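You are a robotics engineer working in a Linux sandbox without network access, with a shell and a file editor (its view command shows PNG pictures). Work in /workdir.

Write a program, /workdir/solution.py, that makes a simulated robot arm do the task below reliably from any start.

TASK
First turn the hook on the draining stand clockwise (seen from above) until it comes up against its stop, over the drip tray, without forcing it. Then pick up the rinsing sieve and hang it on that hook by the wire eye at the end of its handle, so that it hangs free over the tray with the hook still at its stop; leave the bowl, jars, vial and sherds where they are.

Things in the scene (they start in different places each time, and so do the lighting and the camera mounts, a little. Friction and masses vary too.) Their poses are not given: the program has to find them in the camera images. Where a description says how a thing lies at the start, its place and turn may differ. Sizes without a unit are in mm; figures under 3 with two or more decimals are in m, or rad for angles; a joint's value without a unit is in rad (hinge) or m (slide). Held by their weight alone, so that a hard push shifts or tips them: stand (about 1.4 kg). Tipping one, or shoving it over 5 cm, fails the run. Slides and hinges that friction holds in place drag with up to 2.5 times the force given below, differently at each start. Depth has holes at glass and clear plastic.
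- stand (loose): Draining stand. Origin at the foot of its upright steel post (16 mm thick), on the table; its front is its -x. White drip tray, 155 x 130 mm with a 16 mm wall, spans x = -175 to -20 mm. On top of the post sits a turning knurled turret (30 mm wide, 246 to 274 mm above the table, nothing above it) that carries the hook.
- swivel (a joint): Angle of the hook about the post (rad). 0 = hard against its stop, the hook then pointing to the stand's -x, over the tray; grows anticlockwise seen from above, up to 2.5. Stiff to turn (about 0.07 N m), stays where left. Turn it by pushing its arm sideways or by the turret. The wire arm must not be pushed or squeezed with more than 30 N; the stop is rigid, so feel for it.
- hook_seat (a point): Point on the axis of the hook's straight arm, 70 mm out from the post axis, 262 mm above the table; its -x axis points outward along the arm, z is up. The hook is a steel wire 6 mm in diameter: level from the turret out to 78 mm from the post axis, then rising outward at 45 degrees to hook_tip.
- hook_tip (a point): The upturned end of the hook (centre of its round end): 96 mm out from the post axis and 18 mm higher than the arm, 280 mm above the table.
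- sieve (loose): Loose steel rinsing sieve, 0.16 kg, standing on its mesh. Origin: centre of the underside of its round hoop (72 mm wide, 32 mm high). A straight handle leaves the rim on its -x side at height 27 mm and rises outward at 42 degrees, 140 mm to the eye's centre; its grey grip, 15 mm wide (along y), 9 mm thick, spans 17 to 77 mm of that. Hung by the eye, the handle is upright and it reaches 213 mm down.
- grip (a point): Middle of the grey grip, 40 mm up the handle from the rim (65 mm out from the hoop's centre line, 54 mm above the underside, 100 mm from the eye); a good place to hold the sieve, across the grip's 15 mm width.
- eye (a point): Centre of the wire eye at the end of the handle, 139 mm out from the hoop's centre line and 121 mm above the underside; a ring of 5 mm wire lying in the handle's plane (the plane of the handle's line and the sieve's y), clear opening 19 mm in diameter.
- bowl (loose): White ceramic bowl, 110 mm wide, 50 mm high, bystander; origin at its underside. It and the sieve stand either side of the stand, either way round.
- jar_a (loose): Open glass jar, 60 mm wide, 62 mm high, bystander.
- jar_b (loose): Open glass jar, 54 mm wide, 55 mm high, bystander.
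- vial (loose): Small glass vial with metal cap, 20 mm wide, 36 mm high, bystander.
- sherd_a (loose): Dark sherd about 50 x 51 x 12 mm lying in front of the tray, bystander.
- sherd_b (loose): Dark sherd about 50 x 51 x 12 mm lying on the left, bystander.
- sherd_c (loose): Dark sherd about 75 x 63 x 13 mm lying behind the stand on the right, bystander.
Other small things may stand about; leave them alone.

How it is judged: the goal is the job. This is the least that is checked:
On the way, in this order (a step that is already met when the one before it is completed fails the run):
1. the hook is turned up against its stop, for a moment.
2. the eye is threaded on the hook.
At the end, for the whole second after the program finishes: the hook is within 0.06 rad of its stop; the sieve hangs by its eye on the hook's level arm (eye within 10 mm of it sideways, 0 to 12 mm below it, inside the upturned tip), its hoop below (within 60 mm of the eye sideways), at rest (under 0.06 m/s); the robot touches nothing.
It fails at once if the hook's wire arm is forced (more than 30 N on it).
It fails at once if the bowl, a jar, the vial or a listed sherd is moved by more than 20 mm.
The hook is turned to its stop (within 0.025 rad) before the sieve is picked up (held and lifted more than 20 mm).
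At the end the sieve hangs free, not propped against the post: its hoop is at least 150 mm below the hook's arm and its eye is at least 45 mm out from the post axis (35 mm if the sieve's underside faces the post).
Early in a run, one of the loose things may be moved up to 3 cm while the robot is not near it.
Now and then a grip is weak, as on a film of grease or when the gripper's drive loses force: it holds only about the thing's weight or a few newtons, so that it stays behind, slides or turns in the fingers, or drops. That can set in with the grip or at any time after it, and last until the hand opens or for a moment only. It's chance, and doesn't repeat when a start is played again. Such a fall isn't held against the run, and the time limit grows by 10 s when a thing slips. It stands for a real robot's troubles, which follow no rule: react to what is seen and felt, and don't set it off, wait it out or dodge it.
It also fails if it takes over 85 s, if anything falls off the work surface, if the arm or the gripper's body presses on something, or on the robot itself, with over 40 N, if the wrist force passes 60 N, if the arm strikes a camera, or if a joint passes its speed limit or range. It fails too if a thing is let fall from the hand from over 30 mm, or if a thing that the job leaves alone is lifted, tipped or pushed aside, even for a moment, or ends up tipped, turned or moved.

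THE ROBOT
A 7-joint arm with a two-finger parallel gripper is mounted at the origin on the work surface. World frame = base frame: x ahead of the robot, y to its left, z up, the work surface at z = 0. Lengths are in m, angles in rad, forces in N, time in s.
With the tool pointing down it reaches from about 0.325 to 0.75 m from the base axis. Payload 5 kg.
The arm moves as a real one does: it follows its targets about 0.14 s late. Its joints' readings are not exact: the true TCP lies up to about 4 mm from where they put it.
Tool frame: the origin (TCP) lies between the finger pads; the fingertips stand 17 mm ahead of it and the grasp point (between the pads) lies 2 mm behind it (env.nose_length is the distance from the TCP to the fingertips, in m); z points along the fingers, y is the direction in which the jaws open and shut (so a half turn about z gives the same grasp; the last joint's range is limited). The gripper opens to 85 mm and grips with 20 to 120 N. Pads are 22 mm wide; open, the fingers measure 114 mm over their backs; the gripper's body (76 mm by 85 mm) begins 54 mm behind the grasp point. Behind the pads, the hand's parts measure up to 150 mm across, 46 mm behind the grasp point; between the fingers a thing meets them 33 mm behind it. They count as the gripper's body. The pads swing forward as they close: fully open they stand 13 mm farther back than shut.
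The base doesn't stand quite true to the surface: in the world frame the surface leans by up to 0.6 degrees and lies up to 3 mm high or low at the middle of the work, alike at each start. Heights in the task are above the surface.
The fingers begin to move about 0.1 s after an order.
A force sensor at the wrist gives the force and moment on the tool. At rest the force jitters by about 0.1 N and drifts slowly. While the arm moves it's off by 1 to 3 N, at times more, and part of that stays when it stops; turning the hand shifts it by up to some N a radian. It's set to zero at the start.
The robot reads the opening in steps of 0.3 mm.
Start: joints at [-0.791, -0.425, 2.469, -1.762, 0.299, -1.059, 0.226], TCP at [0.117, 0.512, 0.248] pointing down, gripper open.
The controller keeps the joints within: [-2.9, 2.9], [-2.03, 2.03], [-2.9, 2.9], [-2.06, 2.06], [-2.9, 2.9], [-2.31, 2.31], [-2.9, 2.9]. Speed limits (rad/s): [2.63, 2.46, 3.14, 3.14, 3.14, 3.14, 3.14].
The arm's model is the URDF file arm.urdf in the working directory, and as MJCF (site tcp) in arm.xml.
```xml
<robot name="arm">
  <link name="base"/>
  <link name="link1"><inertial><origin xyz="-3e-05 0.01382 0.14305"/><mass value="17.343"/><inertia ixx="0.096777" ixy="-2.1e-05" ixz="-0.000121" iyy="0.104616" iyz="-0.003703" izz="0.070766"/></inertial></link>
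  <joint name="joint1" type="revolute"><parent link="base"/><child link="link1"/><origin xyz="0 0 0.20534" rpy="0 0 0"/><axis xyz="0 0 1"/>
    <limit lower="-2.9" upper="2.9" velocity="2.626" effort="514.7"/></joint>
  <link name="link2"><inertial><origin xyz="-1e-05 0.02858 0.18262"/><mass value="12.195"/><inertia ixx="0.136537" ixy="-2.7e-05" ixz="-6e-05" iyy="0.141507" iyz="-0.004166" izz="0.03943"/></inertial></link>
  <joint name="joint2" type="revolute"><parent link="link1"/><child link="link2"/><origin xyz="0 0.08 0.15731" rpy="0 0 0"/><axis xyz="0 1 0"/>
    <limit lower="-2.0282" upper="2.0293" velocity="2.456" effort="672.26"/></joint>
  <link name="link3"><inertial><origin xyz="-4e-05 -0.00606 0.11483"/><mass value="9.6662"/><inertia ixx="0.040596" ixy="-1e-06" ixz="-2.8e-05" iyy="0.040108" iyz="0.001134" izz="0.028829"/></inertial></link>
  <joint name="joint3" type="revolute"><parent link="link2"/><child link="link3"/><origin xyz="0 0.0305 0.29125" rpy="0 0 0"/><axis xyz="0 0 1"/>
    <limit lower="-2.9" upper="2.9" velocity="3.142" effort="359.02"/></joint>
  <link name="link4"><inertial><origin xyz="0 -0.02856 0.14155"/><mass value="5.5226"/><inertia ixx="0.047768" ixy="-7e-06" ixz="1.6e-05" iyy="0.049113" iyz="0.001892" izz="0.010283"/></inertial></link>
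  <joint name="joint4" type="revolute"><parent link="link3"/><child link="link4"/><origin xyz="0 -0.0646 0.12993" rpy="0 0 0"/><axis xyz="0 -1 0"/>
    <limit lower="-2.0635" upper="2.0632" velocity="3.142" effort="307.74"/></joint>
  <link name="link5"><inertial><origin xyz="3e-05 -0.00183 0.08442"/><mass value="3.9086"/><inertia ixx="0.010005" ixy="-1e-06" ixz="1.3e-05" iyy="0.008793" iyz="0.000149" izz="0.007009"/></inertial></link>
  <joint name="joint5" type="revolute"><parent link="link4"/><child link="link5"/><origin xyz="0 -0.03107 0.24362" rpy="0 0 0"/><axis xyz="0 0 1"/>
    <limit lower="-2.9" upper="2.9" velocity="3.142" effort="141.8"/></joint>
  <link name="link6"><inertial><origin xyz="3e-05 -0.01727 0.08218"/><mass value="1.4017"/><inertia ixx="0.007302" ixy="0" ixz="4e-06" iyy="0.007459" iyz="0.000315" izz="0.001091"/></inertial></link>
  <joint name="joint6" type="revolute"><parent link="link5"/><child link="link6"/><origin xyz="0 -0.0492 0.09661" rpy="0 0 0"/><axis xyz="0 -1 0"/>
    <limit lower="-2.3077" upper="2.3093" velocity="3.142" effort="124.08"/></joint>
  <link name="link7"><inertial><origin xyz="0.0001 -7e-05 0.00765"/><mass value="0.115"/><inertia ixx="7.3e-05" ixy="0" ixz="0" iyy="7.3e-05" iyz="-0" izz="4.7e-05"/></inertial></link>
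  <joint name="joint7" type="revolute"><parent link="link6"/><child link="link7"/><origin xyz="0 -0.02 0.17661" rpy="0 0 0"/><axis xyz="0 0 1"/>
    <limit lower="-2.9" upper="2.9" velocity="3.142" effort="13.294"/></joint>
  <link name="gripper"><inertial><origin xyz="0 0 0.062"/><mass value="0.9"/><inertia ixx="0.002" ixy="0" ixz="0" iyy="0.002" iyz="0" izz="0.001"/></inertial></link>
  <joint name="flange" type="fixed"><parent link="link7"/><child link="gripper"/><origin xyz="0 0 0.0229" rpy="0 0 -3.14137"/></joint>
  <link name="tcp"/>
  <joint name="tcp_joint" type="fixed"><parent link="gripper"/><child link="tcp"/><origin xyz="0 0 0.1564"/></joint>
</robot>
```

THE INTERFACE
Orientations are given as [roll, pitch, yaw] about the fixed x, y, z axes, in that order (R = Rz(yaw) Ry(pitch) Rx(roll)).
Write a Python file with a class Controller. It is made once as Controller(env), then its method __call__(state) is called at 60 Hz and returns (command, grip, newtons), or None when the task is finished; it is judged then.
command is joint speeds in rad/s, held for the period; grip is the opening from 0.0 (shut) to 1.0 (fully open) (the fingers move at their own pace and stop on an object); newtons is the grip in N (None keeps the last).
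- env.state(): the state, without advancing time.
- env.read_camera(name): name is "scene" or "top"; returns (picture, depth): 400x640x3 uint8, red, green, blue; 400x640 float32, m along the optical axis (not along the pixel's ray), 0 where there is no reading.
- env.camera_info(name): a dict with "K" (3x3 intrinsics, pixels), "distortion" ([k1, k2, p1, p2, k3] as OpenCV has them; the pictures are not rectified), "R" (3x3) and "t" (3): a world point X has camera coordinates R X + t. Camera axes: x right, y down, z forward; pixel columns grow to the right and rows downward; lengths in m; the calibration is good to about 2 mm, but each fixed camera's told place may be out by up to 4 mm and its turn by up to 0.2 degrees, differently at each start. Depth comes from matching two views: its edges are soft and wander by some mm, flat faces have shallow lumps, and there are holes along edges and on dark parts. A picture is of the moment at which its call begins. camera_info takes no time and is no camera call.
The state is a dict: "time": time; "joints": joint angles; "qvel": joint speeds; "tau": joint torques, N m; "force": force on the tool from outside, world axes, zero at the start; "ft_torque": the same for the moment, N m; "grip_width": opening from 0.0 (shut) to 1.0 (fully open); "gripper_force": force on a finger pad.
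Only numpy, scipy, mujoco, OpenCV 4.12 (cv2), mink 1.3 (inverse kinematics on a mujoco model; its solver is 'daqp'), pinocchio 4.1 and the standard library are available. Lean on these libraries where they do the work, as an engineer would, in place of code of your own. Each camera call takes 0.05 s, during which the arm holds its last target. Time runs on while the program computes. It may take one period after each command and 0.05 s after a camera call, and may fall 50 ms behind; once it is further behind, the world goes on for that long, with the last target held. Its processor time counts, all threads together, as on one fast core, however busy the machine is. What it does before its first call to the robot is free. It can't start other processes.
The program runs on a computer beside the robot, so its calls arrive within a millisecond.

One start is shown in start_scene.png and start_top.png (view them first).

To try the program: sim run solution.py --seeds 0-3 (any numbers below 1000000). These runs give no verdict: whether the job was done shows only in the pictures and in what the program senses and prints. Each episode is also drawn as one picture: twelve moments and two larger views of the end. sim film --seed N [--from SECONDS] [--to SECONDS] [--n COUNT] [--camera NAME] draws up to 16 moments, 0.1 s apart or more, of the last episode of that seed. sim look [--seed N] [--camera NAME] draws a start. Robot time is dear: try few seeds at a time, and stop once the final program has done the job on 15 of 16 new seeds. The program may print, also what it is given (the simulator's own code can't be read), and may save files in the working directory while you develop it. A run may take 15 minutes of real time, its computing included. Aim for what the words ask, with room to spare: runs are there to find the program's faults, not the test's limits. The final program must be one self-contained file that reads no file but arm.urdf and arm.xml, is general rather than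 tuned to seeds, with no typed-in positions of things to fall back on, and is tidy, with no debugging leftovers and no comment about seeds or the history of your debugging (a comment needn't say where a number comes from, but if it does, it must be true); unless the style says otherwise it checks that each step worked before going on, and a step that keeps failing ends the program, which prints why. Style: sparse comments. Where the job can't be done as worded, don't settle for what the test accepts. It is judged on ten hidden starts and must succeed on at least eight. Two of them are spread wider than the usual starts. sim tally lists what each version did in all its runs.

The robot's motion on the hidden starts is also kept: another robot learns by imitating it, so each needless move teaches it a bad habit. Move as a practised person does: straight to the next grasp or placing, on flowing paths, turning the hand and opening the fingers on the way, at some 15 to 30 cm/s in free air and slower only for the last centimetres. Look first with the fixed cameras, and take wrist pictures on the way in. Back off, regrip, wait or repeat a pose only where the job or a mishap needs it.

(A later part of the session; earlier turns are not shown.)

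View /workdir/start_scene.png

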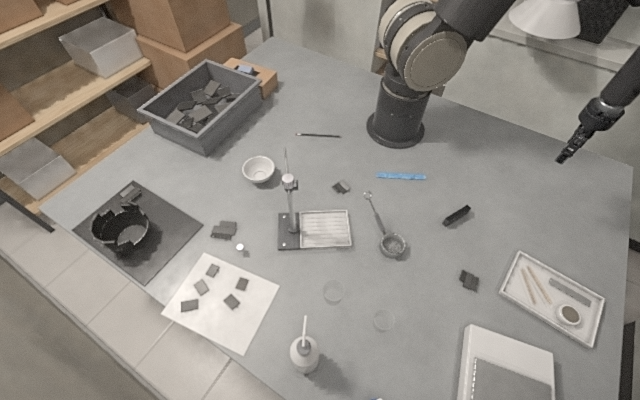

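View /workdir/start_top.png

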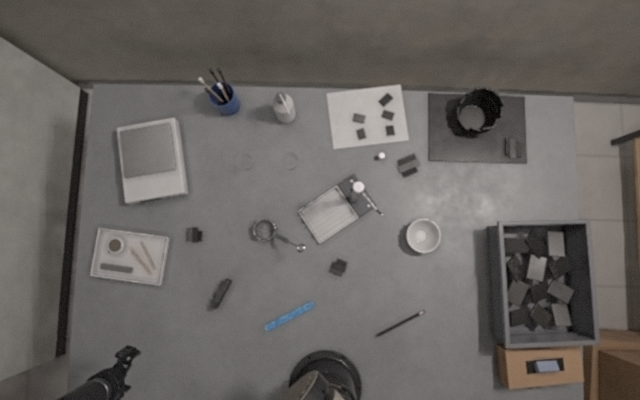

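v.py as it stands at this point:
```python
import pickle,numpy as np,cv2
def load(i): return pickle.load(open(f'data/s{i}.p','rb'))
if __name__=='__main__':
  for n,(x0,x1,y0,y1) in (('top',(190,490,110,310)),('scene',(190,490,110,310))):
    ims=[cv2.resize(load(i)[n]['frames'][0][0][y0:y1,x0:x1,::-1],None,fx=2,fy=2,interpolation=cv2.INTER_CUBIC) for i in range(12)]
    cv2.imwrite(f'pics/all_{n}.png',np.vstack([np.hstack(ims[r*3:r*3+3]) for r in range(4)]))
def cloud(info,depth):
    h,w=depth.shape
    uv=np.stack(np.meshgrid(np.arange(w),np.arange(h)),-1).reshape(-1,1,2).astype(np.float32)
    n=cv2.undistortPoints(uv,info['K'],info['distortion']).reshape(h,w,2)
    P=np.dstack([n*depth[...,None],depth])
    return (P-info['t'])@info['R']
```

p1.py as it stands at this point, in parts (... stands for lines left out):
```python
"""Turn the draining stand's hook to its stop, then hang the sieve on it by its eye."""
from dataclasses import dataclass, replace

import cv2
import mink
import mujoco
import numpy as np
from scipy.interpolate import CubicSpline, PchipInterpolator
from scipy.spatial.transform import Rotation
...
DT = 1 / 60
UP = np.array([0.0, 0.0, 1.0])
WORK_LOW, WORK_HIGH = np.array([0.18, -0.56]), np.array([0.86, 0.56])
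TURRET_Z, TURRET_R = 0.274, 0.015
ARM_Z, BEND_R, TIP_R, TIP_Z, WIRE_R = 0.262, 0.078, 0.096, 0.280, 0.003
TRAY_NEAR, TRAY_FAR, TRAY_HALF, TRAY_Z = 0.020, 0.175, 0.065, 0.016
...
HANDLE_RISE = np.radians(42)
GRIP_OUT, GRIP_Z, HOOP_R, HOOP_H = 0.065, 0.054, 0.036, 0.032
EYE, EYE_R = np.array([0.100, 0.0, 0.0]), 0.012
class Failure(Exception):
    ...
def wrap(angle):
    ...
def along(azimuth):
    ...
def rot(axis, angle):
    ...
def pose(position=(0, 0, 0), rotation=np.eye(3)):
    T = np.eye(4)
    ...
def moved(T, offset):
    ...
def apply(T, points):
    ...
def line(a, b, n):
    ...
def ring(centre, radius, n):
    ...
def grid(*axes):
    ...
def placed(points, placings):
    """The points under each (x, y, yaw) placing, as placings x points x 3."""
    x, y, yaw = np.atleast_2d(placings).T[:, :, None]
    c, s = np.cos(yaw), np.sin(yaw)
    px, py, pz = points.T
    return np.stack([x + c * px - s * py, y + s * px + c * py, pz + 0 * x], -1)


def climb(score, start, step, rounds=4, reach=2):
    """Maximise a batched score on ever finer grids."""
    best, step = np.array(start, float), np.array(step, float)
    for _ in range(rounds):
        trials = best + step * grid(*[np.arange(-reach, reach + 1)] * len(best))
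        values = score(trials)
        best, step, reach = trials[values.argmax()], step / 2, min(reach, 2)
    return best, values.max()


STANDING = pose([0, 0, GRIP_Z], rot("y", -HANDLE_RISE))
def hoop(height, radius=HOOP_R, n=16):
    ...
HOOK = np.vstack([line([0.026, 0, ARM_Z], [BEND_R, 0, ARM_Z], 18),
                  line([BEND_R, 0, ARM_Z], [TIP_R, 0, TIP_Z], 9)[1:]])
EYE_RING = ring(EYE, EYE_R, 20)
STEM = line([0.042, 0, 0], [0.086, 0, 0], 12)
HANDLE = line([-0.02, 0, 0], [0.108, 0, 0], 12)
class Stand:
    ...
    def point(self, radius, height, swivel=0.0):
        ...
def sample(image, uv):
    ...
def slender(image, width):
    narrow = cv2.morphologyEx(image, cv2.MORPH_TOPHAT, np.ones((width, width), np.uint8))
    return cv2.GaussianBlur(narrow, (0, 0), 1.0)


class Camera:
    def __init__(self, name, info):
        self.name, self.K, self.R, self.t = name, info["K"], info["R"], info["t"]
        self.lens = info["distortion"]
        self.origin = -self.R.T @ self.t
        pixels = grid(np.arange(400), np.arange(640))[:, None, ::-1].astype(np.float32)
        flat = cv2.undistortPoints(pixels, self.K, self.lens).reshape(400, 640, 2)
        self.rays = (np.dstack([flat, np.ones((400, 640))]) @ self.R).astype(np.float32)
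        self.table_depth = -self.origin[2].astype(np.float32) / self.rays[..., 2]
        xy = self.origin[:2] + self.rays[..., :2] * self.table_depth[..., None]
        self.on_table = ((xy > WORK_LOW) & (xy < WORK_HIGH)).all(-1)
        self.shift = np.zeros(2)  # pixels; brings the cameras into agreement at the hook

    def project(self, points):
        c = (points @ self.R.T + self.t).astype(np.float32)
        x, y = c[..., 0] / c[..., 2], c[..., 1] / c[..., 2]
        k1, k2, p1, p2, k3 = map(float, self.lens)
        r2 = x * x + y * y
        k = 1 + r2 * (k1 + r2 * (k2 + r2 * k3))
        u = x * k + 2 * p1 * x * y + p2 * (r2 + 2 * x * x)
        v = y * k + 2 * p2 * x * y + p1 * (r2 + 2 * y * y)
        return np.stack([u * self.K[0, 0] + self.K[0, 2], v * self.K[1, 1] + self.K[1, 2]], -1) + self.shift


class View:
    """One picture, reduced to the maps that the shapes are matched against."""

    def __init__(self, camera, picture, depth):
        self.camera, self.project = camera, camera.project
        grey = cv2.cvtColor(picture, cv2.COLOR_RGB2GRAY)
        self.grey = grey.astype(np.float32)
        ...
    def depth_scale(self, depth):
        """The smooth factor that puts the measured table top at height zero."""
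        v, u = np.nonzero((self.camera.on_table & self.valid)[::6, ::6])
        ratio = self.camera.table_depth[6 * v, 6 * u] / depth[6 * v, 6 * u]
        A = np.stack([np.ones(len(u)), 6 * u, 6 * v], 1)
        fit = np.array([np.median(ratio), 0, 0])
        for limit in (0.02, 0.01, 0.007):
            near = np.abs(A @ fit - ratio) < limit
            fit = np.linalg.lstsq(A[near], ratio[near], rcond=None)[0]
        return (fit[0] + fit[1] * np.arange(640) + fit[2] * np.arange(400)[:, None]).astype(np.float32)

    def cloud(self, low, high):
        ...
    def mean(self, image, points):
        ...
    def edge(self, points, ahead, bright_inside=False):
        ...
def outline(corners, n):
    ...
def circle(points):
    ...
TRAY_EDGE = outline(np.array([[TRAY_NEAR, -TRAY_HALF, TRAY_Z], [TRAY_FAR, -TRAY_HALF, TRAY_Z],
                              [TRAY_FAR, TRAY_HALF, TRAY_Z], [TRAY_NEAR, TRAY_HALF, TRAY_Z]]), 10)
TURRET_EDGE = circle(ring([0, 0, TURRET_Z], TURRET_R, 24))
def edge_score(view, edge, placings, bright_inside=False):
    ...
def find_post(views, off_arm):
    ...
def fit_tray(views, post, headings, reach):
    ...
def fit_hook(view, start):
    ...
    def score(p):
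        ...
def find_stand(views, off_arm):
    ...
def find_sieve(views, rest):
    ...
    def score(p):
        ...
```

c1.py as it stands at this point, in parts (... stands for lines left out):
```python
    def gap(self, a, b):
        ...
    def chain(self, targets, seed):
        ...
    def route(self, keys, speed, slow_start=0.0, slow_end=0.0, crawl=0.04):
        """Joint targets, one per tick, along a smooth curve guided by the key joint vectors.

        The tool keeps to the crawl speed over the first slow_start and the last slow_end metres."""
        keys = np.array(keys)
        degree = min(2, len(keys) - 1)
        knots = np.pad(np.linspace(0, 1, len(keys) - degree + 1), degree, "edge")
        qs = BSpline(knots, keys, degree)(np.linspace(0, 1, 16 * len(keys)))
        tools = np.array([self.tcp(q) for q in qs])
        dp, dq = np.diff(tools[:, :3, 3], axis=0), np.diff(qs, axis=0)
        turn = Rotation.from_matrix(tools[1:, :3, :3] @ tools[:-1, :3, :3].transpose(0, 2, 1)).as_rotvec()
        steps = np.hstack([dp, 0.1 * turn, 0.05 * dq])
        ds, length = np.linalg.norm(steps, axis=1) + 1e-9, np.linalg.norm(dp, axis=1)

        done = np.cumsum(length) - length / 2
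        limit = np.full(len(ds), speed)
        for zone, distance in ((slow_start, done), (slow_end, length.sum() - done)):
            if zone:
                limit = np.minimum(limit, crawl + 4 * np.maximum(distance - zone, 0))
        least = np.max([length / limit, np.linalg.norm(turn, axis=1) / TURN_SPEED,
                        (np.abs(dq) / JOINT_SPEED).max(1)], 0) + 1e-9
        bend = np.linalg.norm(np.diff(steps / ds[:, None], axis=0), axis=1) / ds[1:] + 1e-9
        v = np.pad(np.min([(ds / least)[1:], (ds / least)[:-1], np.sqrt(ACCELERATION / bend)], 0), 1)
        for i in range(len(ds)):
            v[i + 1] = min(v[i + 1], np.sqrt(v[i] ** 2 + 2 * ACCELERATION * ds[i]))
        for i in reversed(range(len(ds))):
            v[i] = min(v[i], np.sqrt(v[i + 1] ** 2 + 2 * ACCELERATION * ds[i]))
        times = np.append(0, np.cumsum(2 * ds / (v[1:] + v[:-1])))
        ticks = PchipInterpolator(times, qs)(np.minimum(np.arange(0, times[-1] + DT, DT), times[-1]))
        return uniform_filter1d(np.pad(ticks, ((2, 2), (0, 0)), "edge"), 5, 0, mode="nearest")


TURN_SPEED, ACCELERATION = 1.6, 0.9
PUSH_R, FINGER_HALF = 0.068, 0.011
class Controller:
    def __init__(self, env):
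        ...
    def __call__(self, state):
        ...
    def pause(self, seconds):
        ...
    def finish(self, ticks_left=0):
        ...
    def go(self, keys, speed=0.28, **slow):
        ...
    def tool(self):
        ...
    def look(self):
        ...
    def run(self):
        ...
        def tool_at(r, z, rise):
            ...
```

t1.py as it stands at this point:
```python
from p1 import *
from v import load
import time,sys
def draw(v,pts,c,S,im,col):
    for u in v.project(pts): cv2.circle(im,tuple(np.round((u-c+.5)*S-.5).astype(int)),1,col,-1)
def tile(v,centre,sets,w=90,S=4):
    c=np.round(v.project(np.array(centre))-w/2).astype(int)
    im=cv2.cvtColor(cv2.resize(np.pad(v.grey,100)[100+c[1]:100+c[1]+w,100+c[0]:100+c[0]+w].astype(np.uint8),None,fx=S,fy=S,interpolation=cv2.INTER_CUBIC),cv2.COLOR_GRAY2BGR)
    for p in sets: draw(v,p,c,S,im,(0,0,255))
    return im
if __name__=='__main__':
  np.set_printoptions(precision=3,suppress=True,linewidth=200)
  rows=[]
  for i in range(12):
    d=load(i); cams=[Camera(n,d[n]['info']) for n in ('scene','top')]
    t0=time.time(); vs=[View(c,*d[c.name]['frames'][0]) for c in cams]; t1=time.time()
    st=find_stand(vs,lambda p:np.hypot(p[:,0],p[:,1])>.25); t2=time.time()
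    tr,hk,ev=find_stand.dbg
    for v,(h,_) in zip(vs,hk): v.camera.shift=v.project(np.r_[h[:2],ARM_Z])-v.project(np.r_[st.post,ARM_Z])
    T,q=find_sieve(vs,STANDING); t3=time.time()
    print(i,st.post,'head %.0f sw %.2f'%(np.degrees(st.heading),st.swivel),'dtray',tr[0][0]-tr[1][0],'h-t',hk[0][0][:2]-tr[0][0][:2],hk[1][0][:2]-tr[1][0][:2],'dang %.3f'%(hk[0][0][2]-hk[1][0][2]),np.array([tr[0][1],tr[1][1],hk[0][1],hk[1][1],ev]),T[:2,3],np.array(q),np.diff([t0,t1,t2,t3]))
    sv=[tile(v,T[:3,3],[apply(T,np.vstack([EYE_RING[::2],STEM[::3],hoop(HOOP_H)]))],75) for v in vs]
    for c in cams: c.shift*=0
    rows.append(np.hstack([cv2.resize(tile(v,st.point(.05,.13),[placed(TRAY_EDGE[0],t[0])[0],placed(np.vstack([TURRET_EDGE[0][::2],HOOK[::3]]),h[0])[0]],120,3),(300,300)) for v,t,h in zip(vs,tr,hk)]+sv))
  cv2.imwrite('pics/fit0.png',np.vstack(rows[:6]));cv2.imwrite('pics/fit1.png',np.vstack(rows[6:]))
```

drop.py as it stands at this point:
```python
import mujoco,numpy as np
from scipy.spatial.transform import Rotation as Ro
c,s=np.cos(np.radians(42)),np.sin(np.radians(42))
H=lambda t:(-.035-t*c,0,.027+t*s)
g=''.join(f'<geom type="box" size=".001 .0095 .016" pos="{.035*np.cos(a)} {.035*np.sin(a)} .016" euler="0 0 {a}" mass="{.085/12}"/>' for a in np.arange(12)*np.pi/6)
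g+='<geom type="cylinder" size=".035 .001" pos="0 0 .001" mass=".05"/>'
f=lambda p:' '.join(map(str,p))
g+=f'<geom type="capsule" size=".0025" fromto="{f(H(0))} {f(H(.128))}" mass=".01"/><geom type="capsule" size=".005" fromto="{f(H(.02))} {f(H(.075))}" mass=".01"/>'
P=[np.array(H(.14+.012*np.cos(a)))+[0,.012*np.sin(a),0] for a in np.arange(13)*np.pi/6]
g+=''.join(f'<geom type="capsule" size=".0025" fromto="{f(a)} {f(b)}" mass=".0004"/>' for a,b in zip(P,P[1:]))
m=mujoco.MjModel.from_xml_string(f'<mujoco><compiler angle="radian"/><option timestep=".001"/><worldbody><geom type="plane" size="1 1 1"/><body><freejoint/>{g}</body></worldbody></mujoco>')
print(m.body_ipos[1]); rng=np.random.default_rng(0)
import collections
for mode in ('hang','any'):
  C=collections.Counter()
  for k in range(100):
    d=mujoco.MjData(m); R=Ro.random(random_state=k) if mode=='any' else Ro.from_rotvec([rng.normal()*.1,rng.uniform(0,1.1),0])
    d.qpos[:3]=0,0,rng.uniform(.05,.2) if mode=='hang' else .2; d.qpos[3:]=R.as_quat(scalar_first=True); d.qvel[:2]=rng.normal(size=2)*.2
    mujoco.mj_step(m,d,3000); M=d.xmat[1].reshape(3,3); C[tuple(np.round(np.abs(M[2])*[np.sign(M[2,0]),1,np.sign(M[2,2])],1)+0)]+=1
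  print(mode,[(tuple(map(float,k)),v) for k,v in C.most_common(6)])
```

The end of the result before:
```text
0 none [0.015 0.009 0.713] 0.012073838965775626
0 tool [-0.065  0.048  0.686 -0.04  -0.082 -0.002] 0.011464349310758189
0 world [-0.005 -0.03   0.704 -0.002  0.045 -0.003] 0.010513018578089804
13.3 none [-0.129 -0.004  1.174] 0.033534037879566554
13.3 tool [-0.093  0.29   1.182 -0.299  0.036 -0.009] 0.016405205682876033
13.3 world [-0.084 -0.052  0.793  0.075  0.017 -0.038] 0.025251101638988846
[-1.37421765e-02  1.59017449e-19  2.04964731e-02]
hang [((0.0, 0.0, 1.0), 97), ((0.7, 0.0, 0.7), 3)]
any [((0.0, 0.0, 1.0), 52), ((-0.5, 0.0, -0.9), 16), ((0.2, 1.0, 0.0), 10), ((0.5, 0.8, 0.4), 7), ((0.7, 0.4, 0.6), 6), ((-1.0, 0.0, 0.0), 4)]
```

```bash
cd /workdir; cat > solution.py <<'E'
"""Turn the draining stand's hook to its stop, then hang the sieve on it by its eye."""
from collections import deque
from dataclasses import dataclass

import cv2
import mink
import mujoco
import numpy as np
from scipy.interpolate import BSpline, PchipInterpolator
from scipy.ndimage import uniform_filter1d
from scipy.spatial.transform import Rotation

cv2.setNumThreads(1)

DT = 1 / 60
UP = np.array([0.0, 0.0, 1.0])
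WORK_LOW, WORK_HIGH = np.array([0.2, -0.56]), np.array([0.82, 0.56])

POST_R, TURRET_R, TURRET_LOW, TURRET_Z = 0.008, 0.015, 0.246, 0.274
ARM_Z, BEND_R, TIP_R, TIP_Z = 0.262, 0.078, 0.096, 0.280
TRAY_NEAR, TRAY_FAR, TRAY_HALF, TRAY_Z = 0.020, 0.175, 0.065, 0.016

# Sieve frame: origin at the grip point, x along the handle to the eye, z to the hoop's open side.
HANDLE_RISE = np.radians(42)
GRIP_OUT, GRIP_Z, GRIP_WIDTH, HOOP_R, HOOP_H = 0.065, 0.054, 0.015, 0.036, 0.032
EYE, EYE_R = np.array([0.100, 0.0, 0.0]), 0.012
SIEVE_WEIGHT, SIEVE_CENTRE = 1.6, np.array([-0.06, 0.0, 0.008])

JOINT_RANGE = np.array([2.9, 2.03, 2.9, 2.06, 2.9, 2.31, 2.9]) - 0.07
JOINT_SPEED = 0.65 * np.array([2.63, 2.46, 3.14, 3.14, 3.14, 3.14, 3.14])
TURN_SPEED, ACCELERATION = 1.7, 0.8
# Shoulder forward and elbow out to the left: this posture reaches close to the base.
POSTURE = np.array([0.5, 0.9, -0.7, -1.4, 0.6, -1.0, 0.0])
FULL_OPENING, SENSOR_LEVER, HAND_MOMENT = 0.085, 0.179, 0.71

SEAT_R = 0.064
THREAD_RISE, HANG_RISE = np.radians(65), np.radians(91)


class Failure(Exception):
    pass


# ---------------------------------------------------------------- geometry

def wrap(angle):
    return (angle + np.pi) % (2 * np.pi) - np.pi


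def along(azimuth):
    return np.array([np.cos(azimuth), np.sin(azimuth), 0.0])


def azimuth_of(vector):
    return np.arctan2(vector[1], vector[0])


def rot(axis, angle):
    return Rotation.from_euler(axis, angle).as_matrix()


def pose(position=(0, 0, 0), rotation=np.eye(3)):
    T = np.eye(4)
    T[:3, :3], T[:3, 3] = rotation, position
    return T


def moved(T, offset):
    return pose(T[:3, 3] + offset, T[:3, :3])


def pointing_down(position, yaw):
    return pose(position, rot("z", yaw) @ rot("x", np.pi))


def apply(T, points):
    return points @ T[:3, :3].T + T[:3, 3]


def line(a, b, n):
    return np.linspace(a, b, n, dtype=float)


def ring(centre, radius, n):
    return centre + radius * np.array([along(a) for a in np.arange(n) * 2 * np.pi / n])


def grid(*axes):
    return np.stack(np.meshgrid(*axes, indexing="ij"), -1).reshape(-1, len(axes))


def span(reach, step):
    n = round(reach / step)
    return step * np.arange(-n, n + 1)


def placed(points, placings):
    """The points under each (x, y, yaw) placing, as placings x points x 3."""
    x, y, yaw = np.atleast_2d(placings).T[:, :, None]
    c, s = np.cos(yaw), np.sin(yaw)
    px, py, pz = points.T
    return np.stack([x + c * px - s * py, y + s * px + c * py, pz + 0 * x], -1)


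def climb(score, start, step, rounds=4):
    """Maximise a batched score on ever finer grids."""
    best = np.array(start, float)
    pattern = np.array(step) * grid(*[np.arange(-2, 3)] * len(best))
    for _ in range(rounds):
        values = score(best + pattern)
        best, pattern = best + pattern[values.argmax()], pattern / 2
    return best, values.max()


@dataclass
class Stand:
    post: np.ndarray
    heading: float  # from the post over the tray: where the hook points at its stop
    swivel: float

    def point(self, radius, height, swivel=0.0):
        return np.append(self.post, height) + radius * along(self.heading + swivel)

    def skeleton(self):
        hook = placed(HOOK[::2], [*self.post, self.heading + self.swivel])[0]
        return np.vstack([line(self.point(0, 0.02), self.point(0, TURRET_Z), 25), hook])

    def threaded(self, radius, height, rise, twist=0.0):
        """The sieve's pose with its eye in the hook's plane and its underside to the post."""
        R = rot("z", self.heading + np.pi + twist) @ rot("y", -rise)
        return pose(self.point(radius, height) - R @ EYE, R)


# ---------------------------------------------------------------- shapes
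# An edge is an array of points and, for its direction, an array of points a little farther on.

def polygon_edge(corners, n):
    sides = [line(a, b, n + 2)[1:] for a, b in zip(corners, np.roll(corners, -1, 0))]
    return np.vstack([s[:-1] for s in sides]), np.vstack([s[1:] for s in sides])


def loop_edge(points):
    return points, points + 0.1 * (np.roll(points, -1, 0) - np.roll(points, 1, 0))


def column_edge(sight):
    """Outline of the turret and the upper post, seen from the direction sight."""
    top = loop_edge(ring([0, 0, TURRET_Z], TURRET_R, 24))
    if np.hypot(*sight[:2]) < 0.35 * sight[2]:
        return top
    side = along(azimuth_of(sight) + np.pi / 2)
    sides = np.vstack([line(r * side + low * UP, r * side + high * UP, 5)
                       for radius, low, high in ((TURRET_R, TURRET_LOW, TURRET_Z), (POST_R, 0.16, 0.21))
                       for r in (-radius, radius)])
    return np.vstack([top[0], sides]), np.vstack([top[1], sides + 0.002 * UP])


def hoop(height, radius, n):
    return apply(np.linalg.inv(STANDING), ring([-GRIP_OUT, 0, height], radius, n))


STANDING = pose([0, 0, GRIP_Z], rot("y", -HANDLE_RISE))
TRAY_EDGE = polygon_edge(np.array([[TRAY_NEAR, -TRAY_HALF, TRAY_Z], [TRAY_FAR, -TRAY_HALF, TRAY_Z],
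                                   [TRAY_FAR, TRAY_HALF, TRAY_Z], [TRAY_NEAR, TRAY_HALF, TRAY_Z]]), 10)
HOOK = np.vstack([line([0.026, 0, ARM_Z], [BEND_R, 0, ARM_Z], 18),
                  line([BEND_R, 0, ARM_Z], [TIP_R, 0, TIP_Z], 9)[1:]])
EYE_WIRE = np.vstack([ring(EYE, EYE_R, 20), line([0.060, 0, 0], [0.086, 0, 0], 8)])
HANDLE = line([-0.02, 0, 0], [0.108, 0, 0], 12)
RIM_EDGE = loop_edge(hoop(HOOP_H, HOOP_R, 24))
SIEVE_HULL = np.vstack([HANDLE, ring(EYE, EYE_R, 6), hoop(0, HOOP_R, 10), hoop(HOOP_H, HOOP_R, 10)])
HAND_HULL = np.vstack([line([0, 0, 0.017], [0, 0, -0.05], 4), line([0, -0.07, -0.05], [0, 0.07, -0.05], 7)]
                      + [ring([0, 0, -z], 0.043, 8) for z in (0.055, 0.09, 0.125, 0.16)])


# ---------------------------------------------------------------- vision

def sample(image, uv):
    flat = uv.reshape(-1, uv.shape[-2], 2).astype(np.float32)
    return cv2.remap(image, flat, None, cv2.INTER_LINEAR).reshape(uv.shape[:-1] + image.shape[2:])


def slender(image, width):
    narrow = cv2.morphologyEx(image, cv2.MORPH_TOPHAT, np.ones((width, width), np.uint8))
    return cv2.GaussianBlur(narrow, (0, 0), 1.0)


class Camera:
    def __init__(self, name, info):
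        self.name, self.K, self.R, self.t = name, info["K"], info["R"], info["t"]
        self.lens = info["distortion"]
        self.origin = -self.R.T @ self.t
        pixels = grid(np.arange(400), np.arange(640))[:, None, ::-1].astype(np.float32)
        flat = cv2.undistortPoints(pixels, self.K, self.lens).reshape(400, 640, 2)
        self.rays = (np.dstack([flat, np.ones((400, 640))]) @ self.R).astype(np.float32)
        self.table_depth = -float(self.origin[2]) / self.rays[..., 2]
        xy = self.origin[:2] + self.rays[..., :2] * self.table_depth[..., None]
        self.on_table = ((xy > WORK_LOW) & (xy < WORK_HIGH)).all(-1)
        self.shift = np.zeros(2)  # pixels; brings the cameras into agreement at the hook

    def project(self, points):
        c = (points @ self.R.T + self.t).astype(np.float32)
        x, y = c[..., 0] / c[..., 2], c[..., 1] / c[..., 2]
        k1, k2, p1, p2, k3 = map(float, self.lens)
        r2 = x * x + y * y
        k = 1 + r2 * (k1 + r2 * (k2 + r2 * k3))
        u = x * k + 2 * p1 * x * y + p2 * (r2 + 2 * x * x)
        v = y * k + 2 * p2 * x * y + p1 * (r2 + 2 * y * y)
        return np.stack([u, v], -1) * self.K.diagonal()[:2] + self.K[:2, 2] + self.shift

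    def align(self, seen, agreed):
        self.shift = self.shift + self.project(seen) - self.project(agreed)


class View:
    """One picture, reduced to the maps that the shapes are matched against."""

    def __init__(self, camera, picture, depth, tool):
        self.camera, self.project, self.tool = camera, camera.project, tool
        grey = cv2.cvtColor(picture, cv2.COLOR_RGB2GRAY)
        self.grey = grey.astype(np.float32)
        smooth = cv2.GaussianBlur(self.grey, (0, 0), 0.7)
        self.gradient = np.dstack([cv2.Sobel(smooth, cv2.CV_32F, *d, scale=1 / 8) for d in ((1, 0), (0, 1))])
        contrast = np.abs(self.grey - cv2.medianBlur(grey, 13))
        self.wire = cv2.GaussianBlur(contrast / (contrast + 15), (0, 0), 0.7)

        # Wires show in the depth mostly as holes.
        self.valid = depth > 0
        self.depth = depth * self.depth_scale(depth)
        self.height = np.where(self.valid, float(camera.origin[2]) + self.depth * camera.rays[..., 2], 0)
        holes = cv2.medianBlur((~self.valid).astype(np.uint8), 3)
        self.raised = slender(np.maximum(np.clip((cv2.blur(self.height, (2, 2)) - 0.006) / 0.018, 0, 1), holes), 29)
        self.lofty = slender(np.maximum(np.clip(self.height / 0.03 - 1, 0, 1), holes), 17)

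    def depth_scale(self, depth):
        """The smooth factor that puts the measured table top at height zero."""
        v, u = 6 * np.array(np.nonzero((self.camera.on_table & self.valid)[::6, ::6]))
        ratio = self.camera.table_depth[v, u] / depth[v, u]
        A = np.stack([np.ones(len(u)), u, v], 1)
        fit = np.array([np.median(ratio[ratio < 1.05]), 0, 0])
        for limit in (0.02, 0.01, 0.007):
            near = np.abs(A @ fit - ratio) < limit
            fit = np.linalg.lstsq(A[near], ratio[near], rcond=None)[0]
        return (fit[0] + fit[1] * np.arange(640) + fit[2] * np.arange(400)[:, None]).astype(np.float32)

    def cloud(self, low, high):
        chosen = self.valid & (self.height > low) & (self.height < high)
        return self.camera.origin + self.camera.rays[chosen] * self.depth[chosen][:, None]

    def mean(self, image, points):
        return sample(image, self.project(points)).mean(-1)

    def edge(self, edge, placings, bright_inside=False):
        uv = self.project(placed(edge[0], placings))
        d = self.project(placed(edge[1], placings)) - uv
        g = sample(self.gradient, uv)
        across = (g[..., 0] * d[..., 1] - g[..., 1] * d[..., 0]) / (np.hypot(d[..., 0], d[..., 1]) + 1e-9)
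        across = np.maximum(across, 0) if bright_inside else np.abs(across)
        return (across / (across + 10)).mean(-1)

    def column(self, placings):
        sight = self.camera.origin - np.append(placings[:, :2].mean(0), TURRET_Z)
        return self.edge(column_edge(sight), placings * [1, 1, 0])

    def tray(self, placings):
        return self.edge(TRAY_EDGE, placings, bright_inside=True)

    def hook(self, placings):
        return self.column(placings) + self.mean(self.wire, placed(HOOK, placings))


def find_post(views):
    """Rough place of the turret: where both cameras have points at its height, away from the hand."""
    bins = [np.arange(low, high, 0.005) for low, high in zip(WORK_LOW, WORK_HIGH)]
    votes = 1
    for view in views:
        points = view.cloud(TURRET_Z - 0.03, TURRET_Z + 0.02)[:, :2]
        points = points[np.linalg.norm(points - view.tool[:2, 3], axis=1) > 0.1]
        votes = votes * cv2.GaussianBlur(np.histogram2d(*points.T, bins)[0], (0, 0), 2)
    if votes.max() < 0.01:
        return None
    return WORK_LOW + 0.005 * (np.array(np.unravel_index(votes.argmax(), votes.shape)) + 0.5)


def fit_base(view, post, heading, reach):
    """(x, y, heading) of tray and post, searched for within reach of a guess, and the match."""
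    def score(p):
        return view.tray(p) + 0.5 * view.column(p)
    trials = grid(post[0] + span(reach, 0.003), post[1] + span(reach, 0.003), heading + span(0.08, 0.04))
    return climb(score, trials[score(trials).argmax()], [0.0015, 0.0015, 0.015], rounds=3)


def fit_stand(views, post, heading, reach):
    """Fit the stand near a guess and align the cameras at the hook's tip; None if it isn't there."""
    bases, matches = zip(*[fit_base(v, post, heading, reach) for v in views])
    if max(matches) < 0.45:
        return None
    heading = np.average([b[2] for b in bases], weights=np.array(matches) ** 2)
    swivels = np.arange(-0.1, 2.6, 0.02)
    evidence = sum(v.mean(v.lofty + v.wire, placed(HOOK, grid(b[:1], b[1:2], heading + swivels)))
                   for v, b in zip(views, bases))
    azimuth = heading + swivels[evidence.argmax()]
    hooks = [climb(v.hook, [*b[:2], azimuth], [0.0015, 0.0015, 0.02])[0] for v, b in zip(views, bases)]
    hook = np.mean(hooks, 0)
    for view, seen in zip(views, hooks):
        view.camera.align(placed(HOOK[-4:-3], seen)[0, 0], placed(HOOK[-4:-3], hook)[0, 0])
    fit_stand.dbg = bases, matches, hooks, evidence.max()
    return Stand(hook[:2], heading, hook[2] - heading)


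def find_stand(views):
    post = find_post(views)
    if post is None:
        return None
    trials = grid(post[0] + span(0.008, 0.004), post[1] + span(0.008, 0.004), np.arange(-np.pi, np.pi, 0.05))
    x, y, heading = trials[sum(v.tray(trials) for v in views).argmax()]
    return fit_stand(views, (x, y), heading, 0.012)


def sieve_pattern(rest):
    """Points on the sieve (positive weights) and in the air beside it (negative)."""
    side = np.array([0, 0.024, 0])
    parts = [(HANDLE, 1.0), (hoop(HOOP_H - 0.004, HOOP_R - 0.002, 12), 0.8),
             (np.vstack([HANDLE[1::2] + side, HANDLE[1::2] - side]), -0.8),
             (hoop(HOOP_H / 2, HOOP_R + 0.022, 8)[1:], -0.5)]
    weights = np.concatenate([np.full(len(p), w / len(p), np.float32) for p, w in parts])
    return apply(rest, np.vstack([p for p, _ in parts])), weights


def fit_sieve(views, rest, guess, reach):
    """Pose and match of the sieve lying in the pose rest, within reach of the placing guess."""
    points, weights = sieve_pattern(rest)
    rim, wires = [apply(rest, p) for p in RIM_EDGE], apply(rest, EYE_WIRE)

    def score(p):
        return np.mean([sample(v.raised, v.project(placed(points, p))) @ weights
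                        + v.mean(v.wire, placed(wires, p)) + v.edge(rim, p) for v in views], 0)
    trials = guess + grid(span(reach, 0.005), span(reach, 0.005), span(0.14, 0.07))
    (x, y, yaw), match = climb(score, trials[score(trials).argmax()], [0.002, 0.002, 0.03], rounds=3)
    return pose([x, y, 0], rot("z", yaw)) @ rest, match


def sieve_candidates(views, rest, count=5):
    """The placings on the table at which the depth looks most like the sieve lying in the pose rest."""
    points, weights = sieve_pattern(rest)
    cell, storey, pad = 0.006, 0.012, 26
    axes = [np.arange(low - pad * cell, high + pad * cell, cell) for low, high in zip(WORK_LOW, WORK_HIGH)]
    nx, ny = len(axes[0]) - 2 * pad, len(axes[1]) - 2 * pad
    levels = np.round(points[:, 2] / storey).astype(int)
    layers = {}
    for level in set(levels):
        plane = grid(*axes, [level * storey]).reshape(len(axes[0]), -1, 3)
        layers[level] = [sum(sample(getattr(v, m), v.project(plane)) for v in views) for m in ("raised", "lofty")]
    yaws = np.arange(-np.pi, np.pi, 0.1)
    totals = np.zeros((len(yaws), nx, ny), np.float32)
    for total, yaw in zip(totals, yaws):
        cells = np.round(placed(points, [0, 0, yaw])[0, :, :2] / cell).astype(int) + pad
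        for (i, j), level, weight in zip(cells, levels, weights):
            total += weight * layers[level][int(level >= 6)][i:i + nx, j:j + ny]
    best, found = totals.max(0), []
    for _ in range(count):
        i, j = np.unravel_index(best.argmax(), best.shape)
        found.append(np.array([axes[0][i + pad], axes[1][j + pad], yaws[totals[:, i, j].argmax()]]))
        best[max(i - 6, 0):i + 7, max(j - 6, 0):j + 7] = -np.inf
    return found


def fit_eye(views, held):
    """How far the eye is from where the grasp held puts it, in world axes, and each camera's match."""
    wires = [apply(v.tool @ held, EYE_WIRE) for v in views]

    def matches(offsets):
        return np.array([v.mean(v.wire, w + offsets[:, None]) for v, w in zip(views, wires)])

    def score(offsets):
        return matches(offsets).sum(0) - 0.05 * (np.linalg.norm(offsets, axis=1) / 0.01) ** 2
    trials = grid(*[span(0.012, 0.002)] * 3)
    offset, _ = climb(score, trials[score(trials).argmax()], [0.0007] * 3, rounds=2)
    return offset, matches(offset[None])[:, 0]


# ---------------------------------------------------------------- arm

class Arm:
    def __init__(self):
        self.model = mujoco.MjModel.from_xml_path("arm.xml")
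        self.model.jnt_range[:] = JOINT_RANGE[:, None] * [-1, 1]
        self.model.jnt_range[6] = [-20, 20]  # the last joint's turn is chosen after solving
        self.data = mujoco.MjData(self.model)
        self.configuration = mink.Configuration(self.model)
        self.reach = mink.FrameTask("tcp", "site", 1.0, 0.3, lm_damping=0.3)
        self.posture = mink.PostureTask(self.model, 0.003 * np.array([0.3, 0.7, 1, 1.5, 0.5, 0.7, 0.01]))
        self.limits = [mink.ConfigurationLimit(self.model)]

    def tcp(self, q):
        self.data.qpos[:] = q
        mujoco.mj_kinematics(self.model, self.data)
        return pose(self.data.site_xpos[0], self.data.site_xmat[0].reshape(3, 3))

    def solve(self, target, seed, posture=POSTURE):
        """Joints for a tool pose, the last one within half a turn of the seed's; None if out of reach."""
        self.configuration.update(np.append(np.clip(seed, -JOINT_RANGE, JOINT_RANGE)[:6], seed[6]))
        self.reach.set_target(mink.SE3.from_matrix(target))
        self.posture.set_target(posture)
        for _ in range(30):
            step = mink.solve_ik(self.configuration, [self.reach, self.posture], 1.0, "daqp", 1e-5,
                                 limits=self.limits)
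            self.configuration.integrate_inplace(step, 1.0)
            if np.abs(step).max() < 2e-3:
                break
        q = self.configuration.q
        q[6] = seed[6] + wrap(q[6] - seed[6])
        error = self.reach.compute_error(self.configuration)
        return q if np.linalg.norm(error[:3]) < 0.001 and np.linalg.norm(error[3:]) < 0.01 else None

    def chain(self, targets, seed):
        solutions = []
        for target in targets:
            seed = self.solve(target, seed)
            if seed is None:
                return None
            solutions.append(seed)
        return np.array(solutions)

    @staticmethod
    def turns(keys, step):
        """The versions of keys with the last joint turned by multiples of step that stay in its range."""
        versions = [] if keys is None else [keys + np.eye(7)[6] * step * k for k in range(-2, 3)]
        return [v for v in versions if np.abs(v[:, 6]).max() < JOINT_RANGE[6] - 0.1]

    @staticmethod
    def curve(keys, per_key):
        degree = min(2, len(keys) - 1)
        knots = np.pad(np.linspace(0, 1, len(keys) - degree + 1), degree, "edge")
        return BSpline(knots, np.array(keys), degree)(np.linspace(0, 1, per_key * len(keys)))

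    def route(self, keys, speed, start=(), end=()):
        """Joint targets, one per tick, along a smooth curve guided by the key joint vectors.

        start and end list (length, speed) stretches at either end in which the tool goes slower."""
        qs = self.curve(keys, 14)
        tools = np.array([self.tcp(q) for q in qs])
        dp, dq = np.diff(tools[:, :3, 3], axis=0), np.diff(qs, axis=0)
        turn = Rotation.from_matrix(tools[1:, :3, :3] @ tools[:-1, :3, :3].transpose(0, 2, 1)).as_rotvec()
        steps = np.hstack([dp, 0.1 * turn, 0.05 * dq])
        ds, length = np.linalg.norm(steps, axis=1) + 1e-9, np.linalg.norm(dp, axis=1)

        done = np.cumsum(length) - length / 2
        limit = np.full(len(ds), speed)
        for stretches, distance in ((start, done), (end, length.sum() - done)):
            for zone, slow in stretches:
                limit = np.minimum(limit, slow + 5 * np.maximum(distance - zone, 0))
        least = np.max([length / limit, np.linalg.norm(turn, axis=1) / TURN_SPEED,
                        (np.abs(dq) / JOINT_SPEED).max(1)], 0) + 1e-9
        bend = np.linalg.norm(np.diff(steps / ds[:, None], axis=0), axis=1) / ds[1:] + 1e-9
        v = np.pad(np.min([(ds / least)[1:], (ds / least)[:-1], np.sqrt(ACCELERATION / bend)], 0), 1)
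        for i in range(len(ds)):
            v[i + 1] = min(v[i + 1], np.sqrt(v[i] ** 2 + 2 * ACCELERATION * ds[i]))
        for i in reversed(range(len(ds))):
            v[i] = min(v[i], np.sqrt(v[i + 1] ** 2 + 2 * ACCELERATION * ds[i]))
        times = np.append(0, np.cumsum(2 * ds / (v[1:] + v[:-1])))
        ticks = PchipInterpolator(times, qs)(np.minimum(np.arange(0, times[-1] + DT, DT), times[-1]))
        return uniform_filter1d(np.pad(ticks, ((2, 2), (0, 0)), "edge"), 5, 0, mode="nearest")

    def clearance(self, keys, hull, stand):
        """Least distance from the stand's post and hook to points carried by the tool along the curve."""
        points = np.vstack([apply(self.tcp(q), hull) for q in self.curve(keys, 5)])
        return cKDTree(stand.skeleton()).query(points, distance_upper_bound=0.1)[0].min()
E
sed -i 's/^from scipy.spatial.transform import Rotation/from scipy.spatial import cKDTree\n&/' solution.py
cp solution.py head.py
cat > t1.py <<'E'
from head import *
from v import load
import time,sys
def draw(v,pts,c,S,im,col):
    for u in v.project(pts): cv2.circle(im,tuple(np.round((u-c+.5)*S-.5).astype(int)),1,col,-1)
def tile(v,centre,sets,w=90,S=4):
    c=np.round(v.project(np.array(centre))-w/2).astype(int)
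    im=cv2.cvtColor(cv2.resize(np.pad(v.grey,100)[100+c[1]:100+c[1]+w,100+c[0]:100+c[0]+w].astype(np.uint8),None,fx=S,fy=S,interpolation=cv2.INTER_CUBIC),cv2.COLOR_GRAY2BGR)
    for p in sets: draw(v,p,c,S,im,(0,0,255))
    return im
if __name__=='__main__':
  np.set_printoptions(precision=3,suppress=True,linewidth=250)
  rows=[]
  for i in range(12):
    d=load(i); cams=[Camera(n,d[n]['info']) for n in ('scene','top')]
    t0=time.time(); vs=[View(c,*d[c.name]['frames'][0],pose([.117,.512,.248])) for c in cams]; t1=time.time()
    st=find_stand(vs); t2=time.time()
    b,m,hk,ev=fit_stand.dbg
    C=sieve_candidates(vs,STANDING); t3=time.time(); F=[fit_sieve(vs,STANDING,c,.005) for c in C]; t4=time.time()
    T,q=max(F,key=lambda f:f[1])
    print(i,st.post,'head %.0f sw %.2f'%(np.degrees(st.heading),st.swivel),'dtray',b[0]-b[1],'h-t',hk[0][:2]-b[0][:2],hk[1][:2]-b[1][:2],'dang %.3f'%(hk[0][2]-hk[1][2]),np.array([*m,ev]),T[:2,3],np.array([f[1] for f in F]),np.diff([t0,t1,t2,t3,t4]))
    sv=[tile(v,T[:3,3],[apply(T,np.vstack([EYE_WIRE[::2],RIM_EDGE[0][::2]]))],75) for v in vs]
    rows.append(np.hstack([tile(v,st.point(.03,.26,st.swivel),[placed(np.vstack([column_edge(v.camera.origin-st.point(0,.27))[0][::2]]),[*st.post,0])[0],placed(HOOK[::3],[*st.post,st.heading+st.swivel])[0]],75) for v in vs]+sv))
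  cv2.imwrite('pics/fit0.png',np.hstack([np.vstack(rows[:6]),np.vstack(rows[6:])]))
E
OMP_NUM_THREADS=1 python3 t1.py
```

View /workdir/pics/fit0.png

```text
0 [0.555 0.01 ] head 104 sw 1.88 dtray [-0.009 -0.003  0.022] h-t [ 0.001 -0.003] [ 0.001 -0.001] dang 0.040 [0.791 0.894 3.003] [ 0.486 -0.238] [1.7   1.801 1.6   1.486 1.378] [0.046 0.057 0.08  0.033]
1 [ 0.531 -0.168] head 106 sw 1.64 dtray [-0.001  0.005  0.026] h-t [0.001 0.001] [ 0. -0.] dang -0.015 [0.98  0.901 2.91 ] [0.596 0.213] [1.666 2.084 1.876 1.579 1.303] [0.045 0.05  0.089 0.033]
2 [0.566 0.05 ] head 105 sw 1.63 dtray [-0.002  0.003  0.003] h-t [ 0. -0.] [ 0.001 -0.001] dang 0.053 [0.902 0.947 3.047] [0.552 0.045] [1.717 1.848 1.493 1.887 1.52 ] [0.038 0.046 0.081 0.031]
3 [ 0.634 -0.13 ] head 122 sw 1.05 dtray [0.001 0.003 0.002] h-t [-0.  0.] [-0.001  0.   ] dang -0.007 [0.792 0.764 3.035] [ 0.512 -0.338] [1.959 1.241 1.492 1.609 1.25 ] [0.04  0.049 0.086 0.032]
4 [ 0.678 -0.094] head 135 sw 1.29 dtray [ 0.006 -0.004  0.008] h-t [0. 0.] [-0.  0.] dang 0.020 [0.949 0.977 3.045] [0.542 0.252] [1.491 2.002 1.391 1.403 1.396] [0.034 0.05  0.086 0.032]
5 [ 0.493 -0.027] head 115 sw 2.10 dtray [0.003 0.002 0.004] h-t [0.    0.001] [0.    0.001] dang 0.018 [0.953 0.942 3.228] [0.479 0.299] [2.15  1.537 1.483 1.493 1.495] [0.037 0.051 0.086 0.031]
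6 [ 0.591 -0.071] head 110 sw 1.27 dtray [-0.001  0.003  0.008] h-t [ 0.003 -0.001] [-0.002 -0.   ] dang -0.025 [0.822 0.905 3.05 ] [0.573 0.3  ] [2.136 1.337 1.582 1.552 1.301] [0.038 0.048 0.091 0.032]
7 [ 0.63  -0.035] head 113 sw 0.97 dtray [ 0.002 -0.002  0.026] h-t [ 0.001 -0.002] [ 0.    -0.001] dang -0.020 [0.914 0.943 3.203] [ 0.465 -0.416] [1.303 1.245 1.289 1.306 1.937] [0.035 0.043 0.076 0.029]
8 [ 0.588 -0.077] head 130 sw 1.95 dtray [0.004 0.002 0.007] h-t [-0.001 -0.002] [-0.001  0.001] dang -0.010 [0.768 0.93  2.875] [ 0.511 -0.301] [2.242 1.651 1.569 1.641 1.488] [0.032 0.043 0.079 0.03 ]
9 [ 0.697 -0.117] head 129 sw 1.77 dtray [-0.006  0.001  0.008] h-t [ 0.002 -0.001] [-0.001  0.001] dang -0.052 [0.851 0.81  3.083] [0.605 0.157] [1.296 2.08  1.443 1.191 1.489] [0.033 0.044 0.076 0.029]
10 [ 0.585 -0.043] head 108 sw 1.51 dtray [0.002 0.004 0.01 ] h-t [ 0.001 -0.001] [-0.    -0.001] dang -0.015 [0.897 0.954 3.09 ] [ 0.444 -0.359] [1.659 1.841 1.392 1.529 1.758] [0.031 0.042 0.079 0.029]
11 [ 0.575 -0.016] head 103 sw 1.09 dtray [ 0.003 -0.001 -0.019] h-t [-0. -0.] [ 0.    -0.001] dang 0.000 [0.823 0.917 2.987] [ 0.478 -0.407] [2.117 1.561 1.66  1.471 1.43 ] [0.037 0.045 0.08  0.032]
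```

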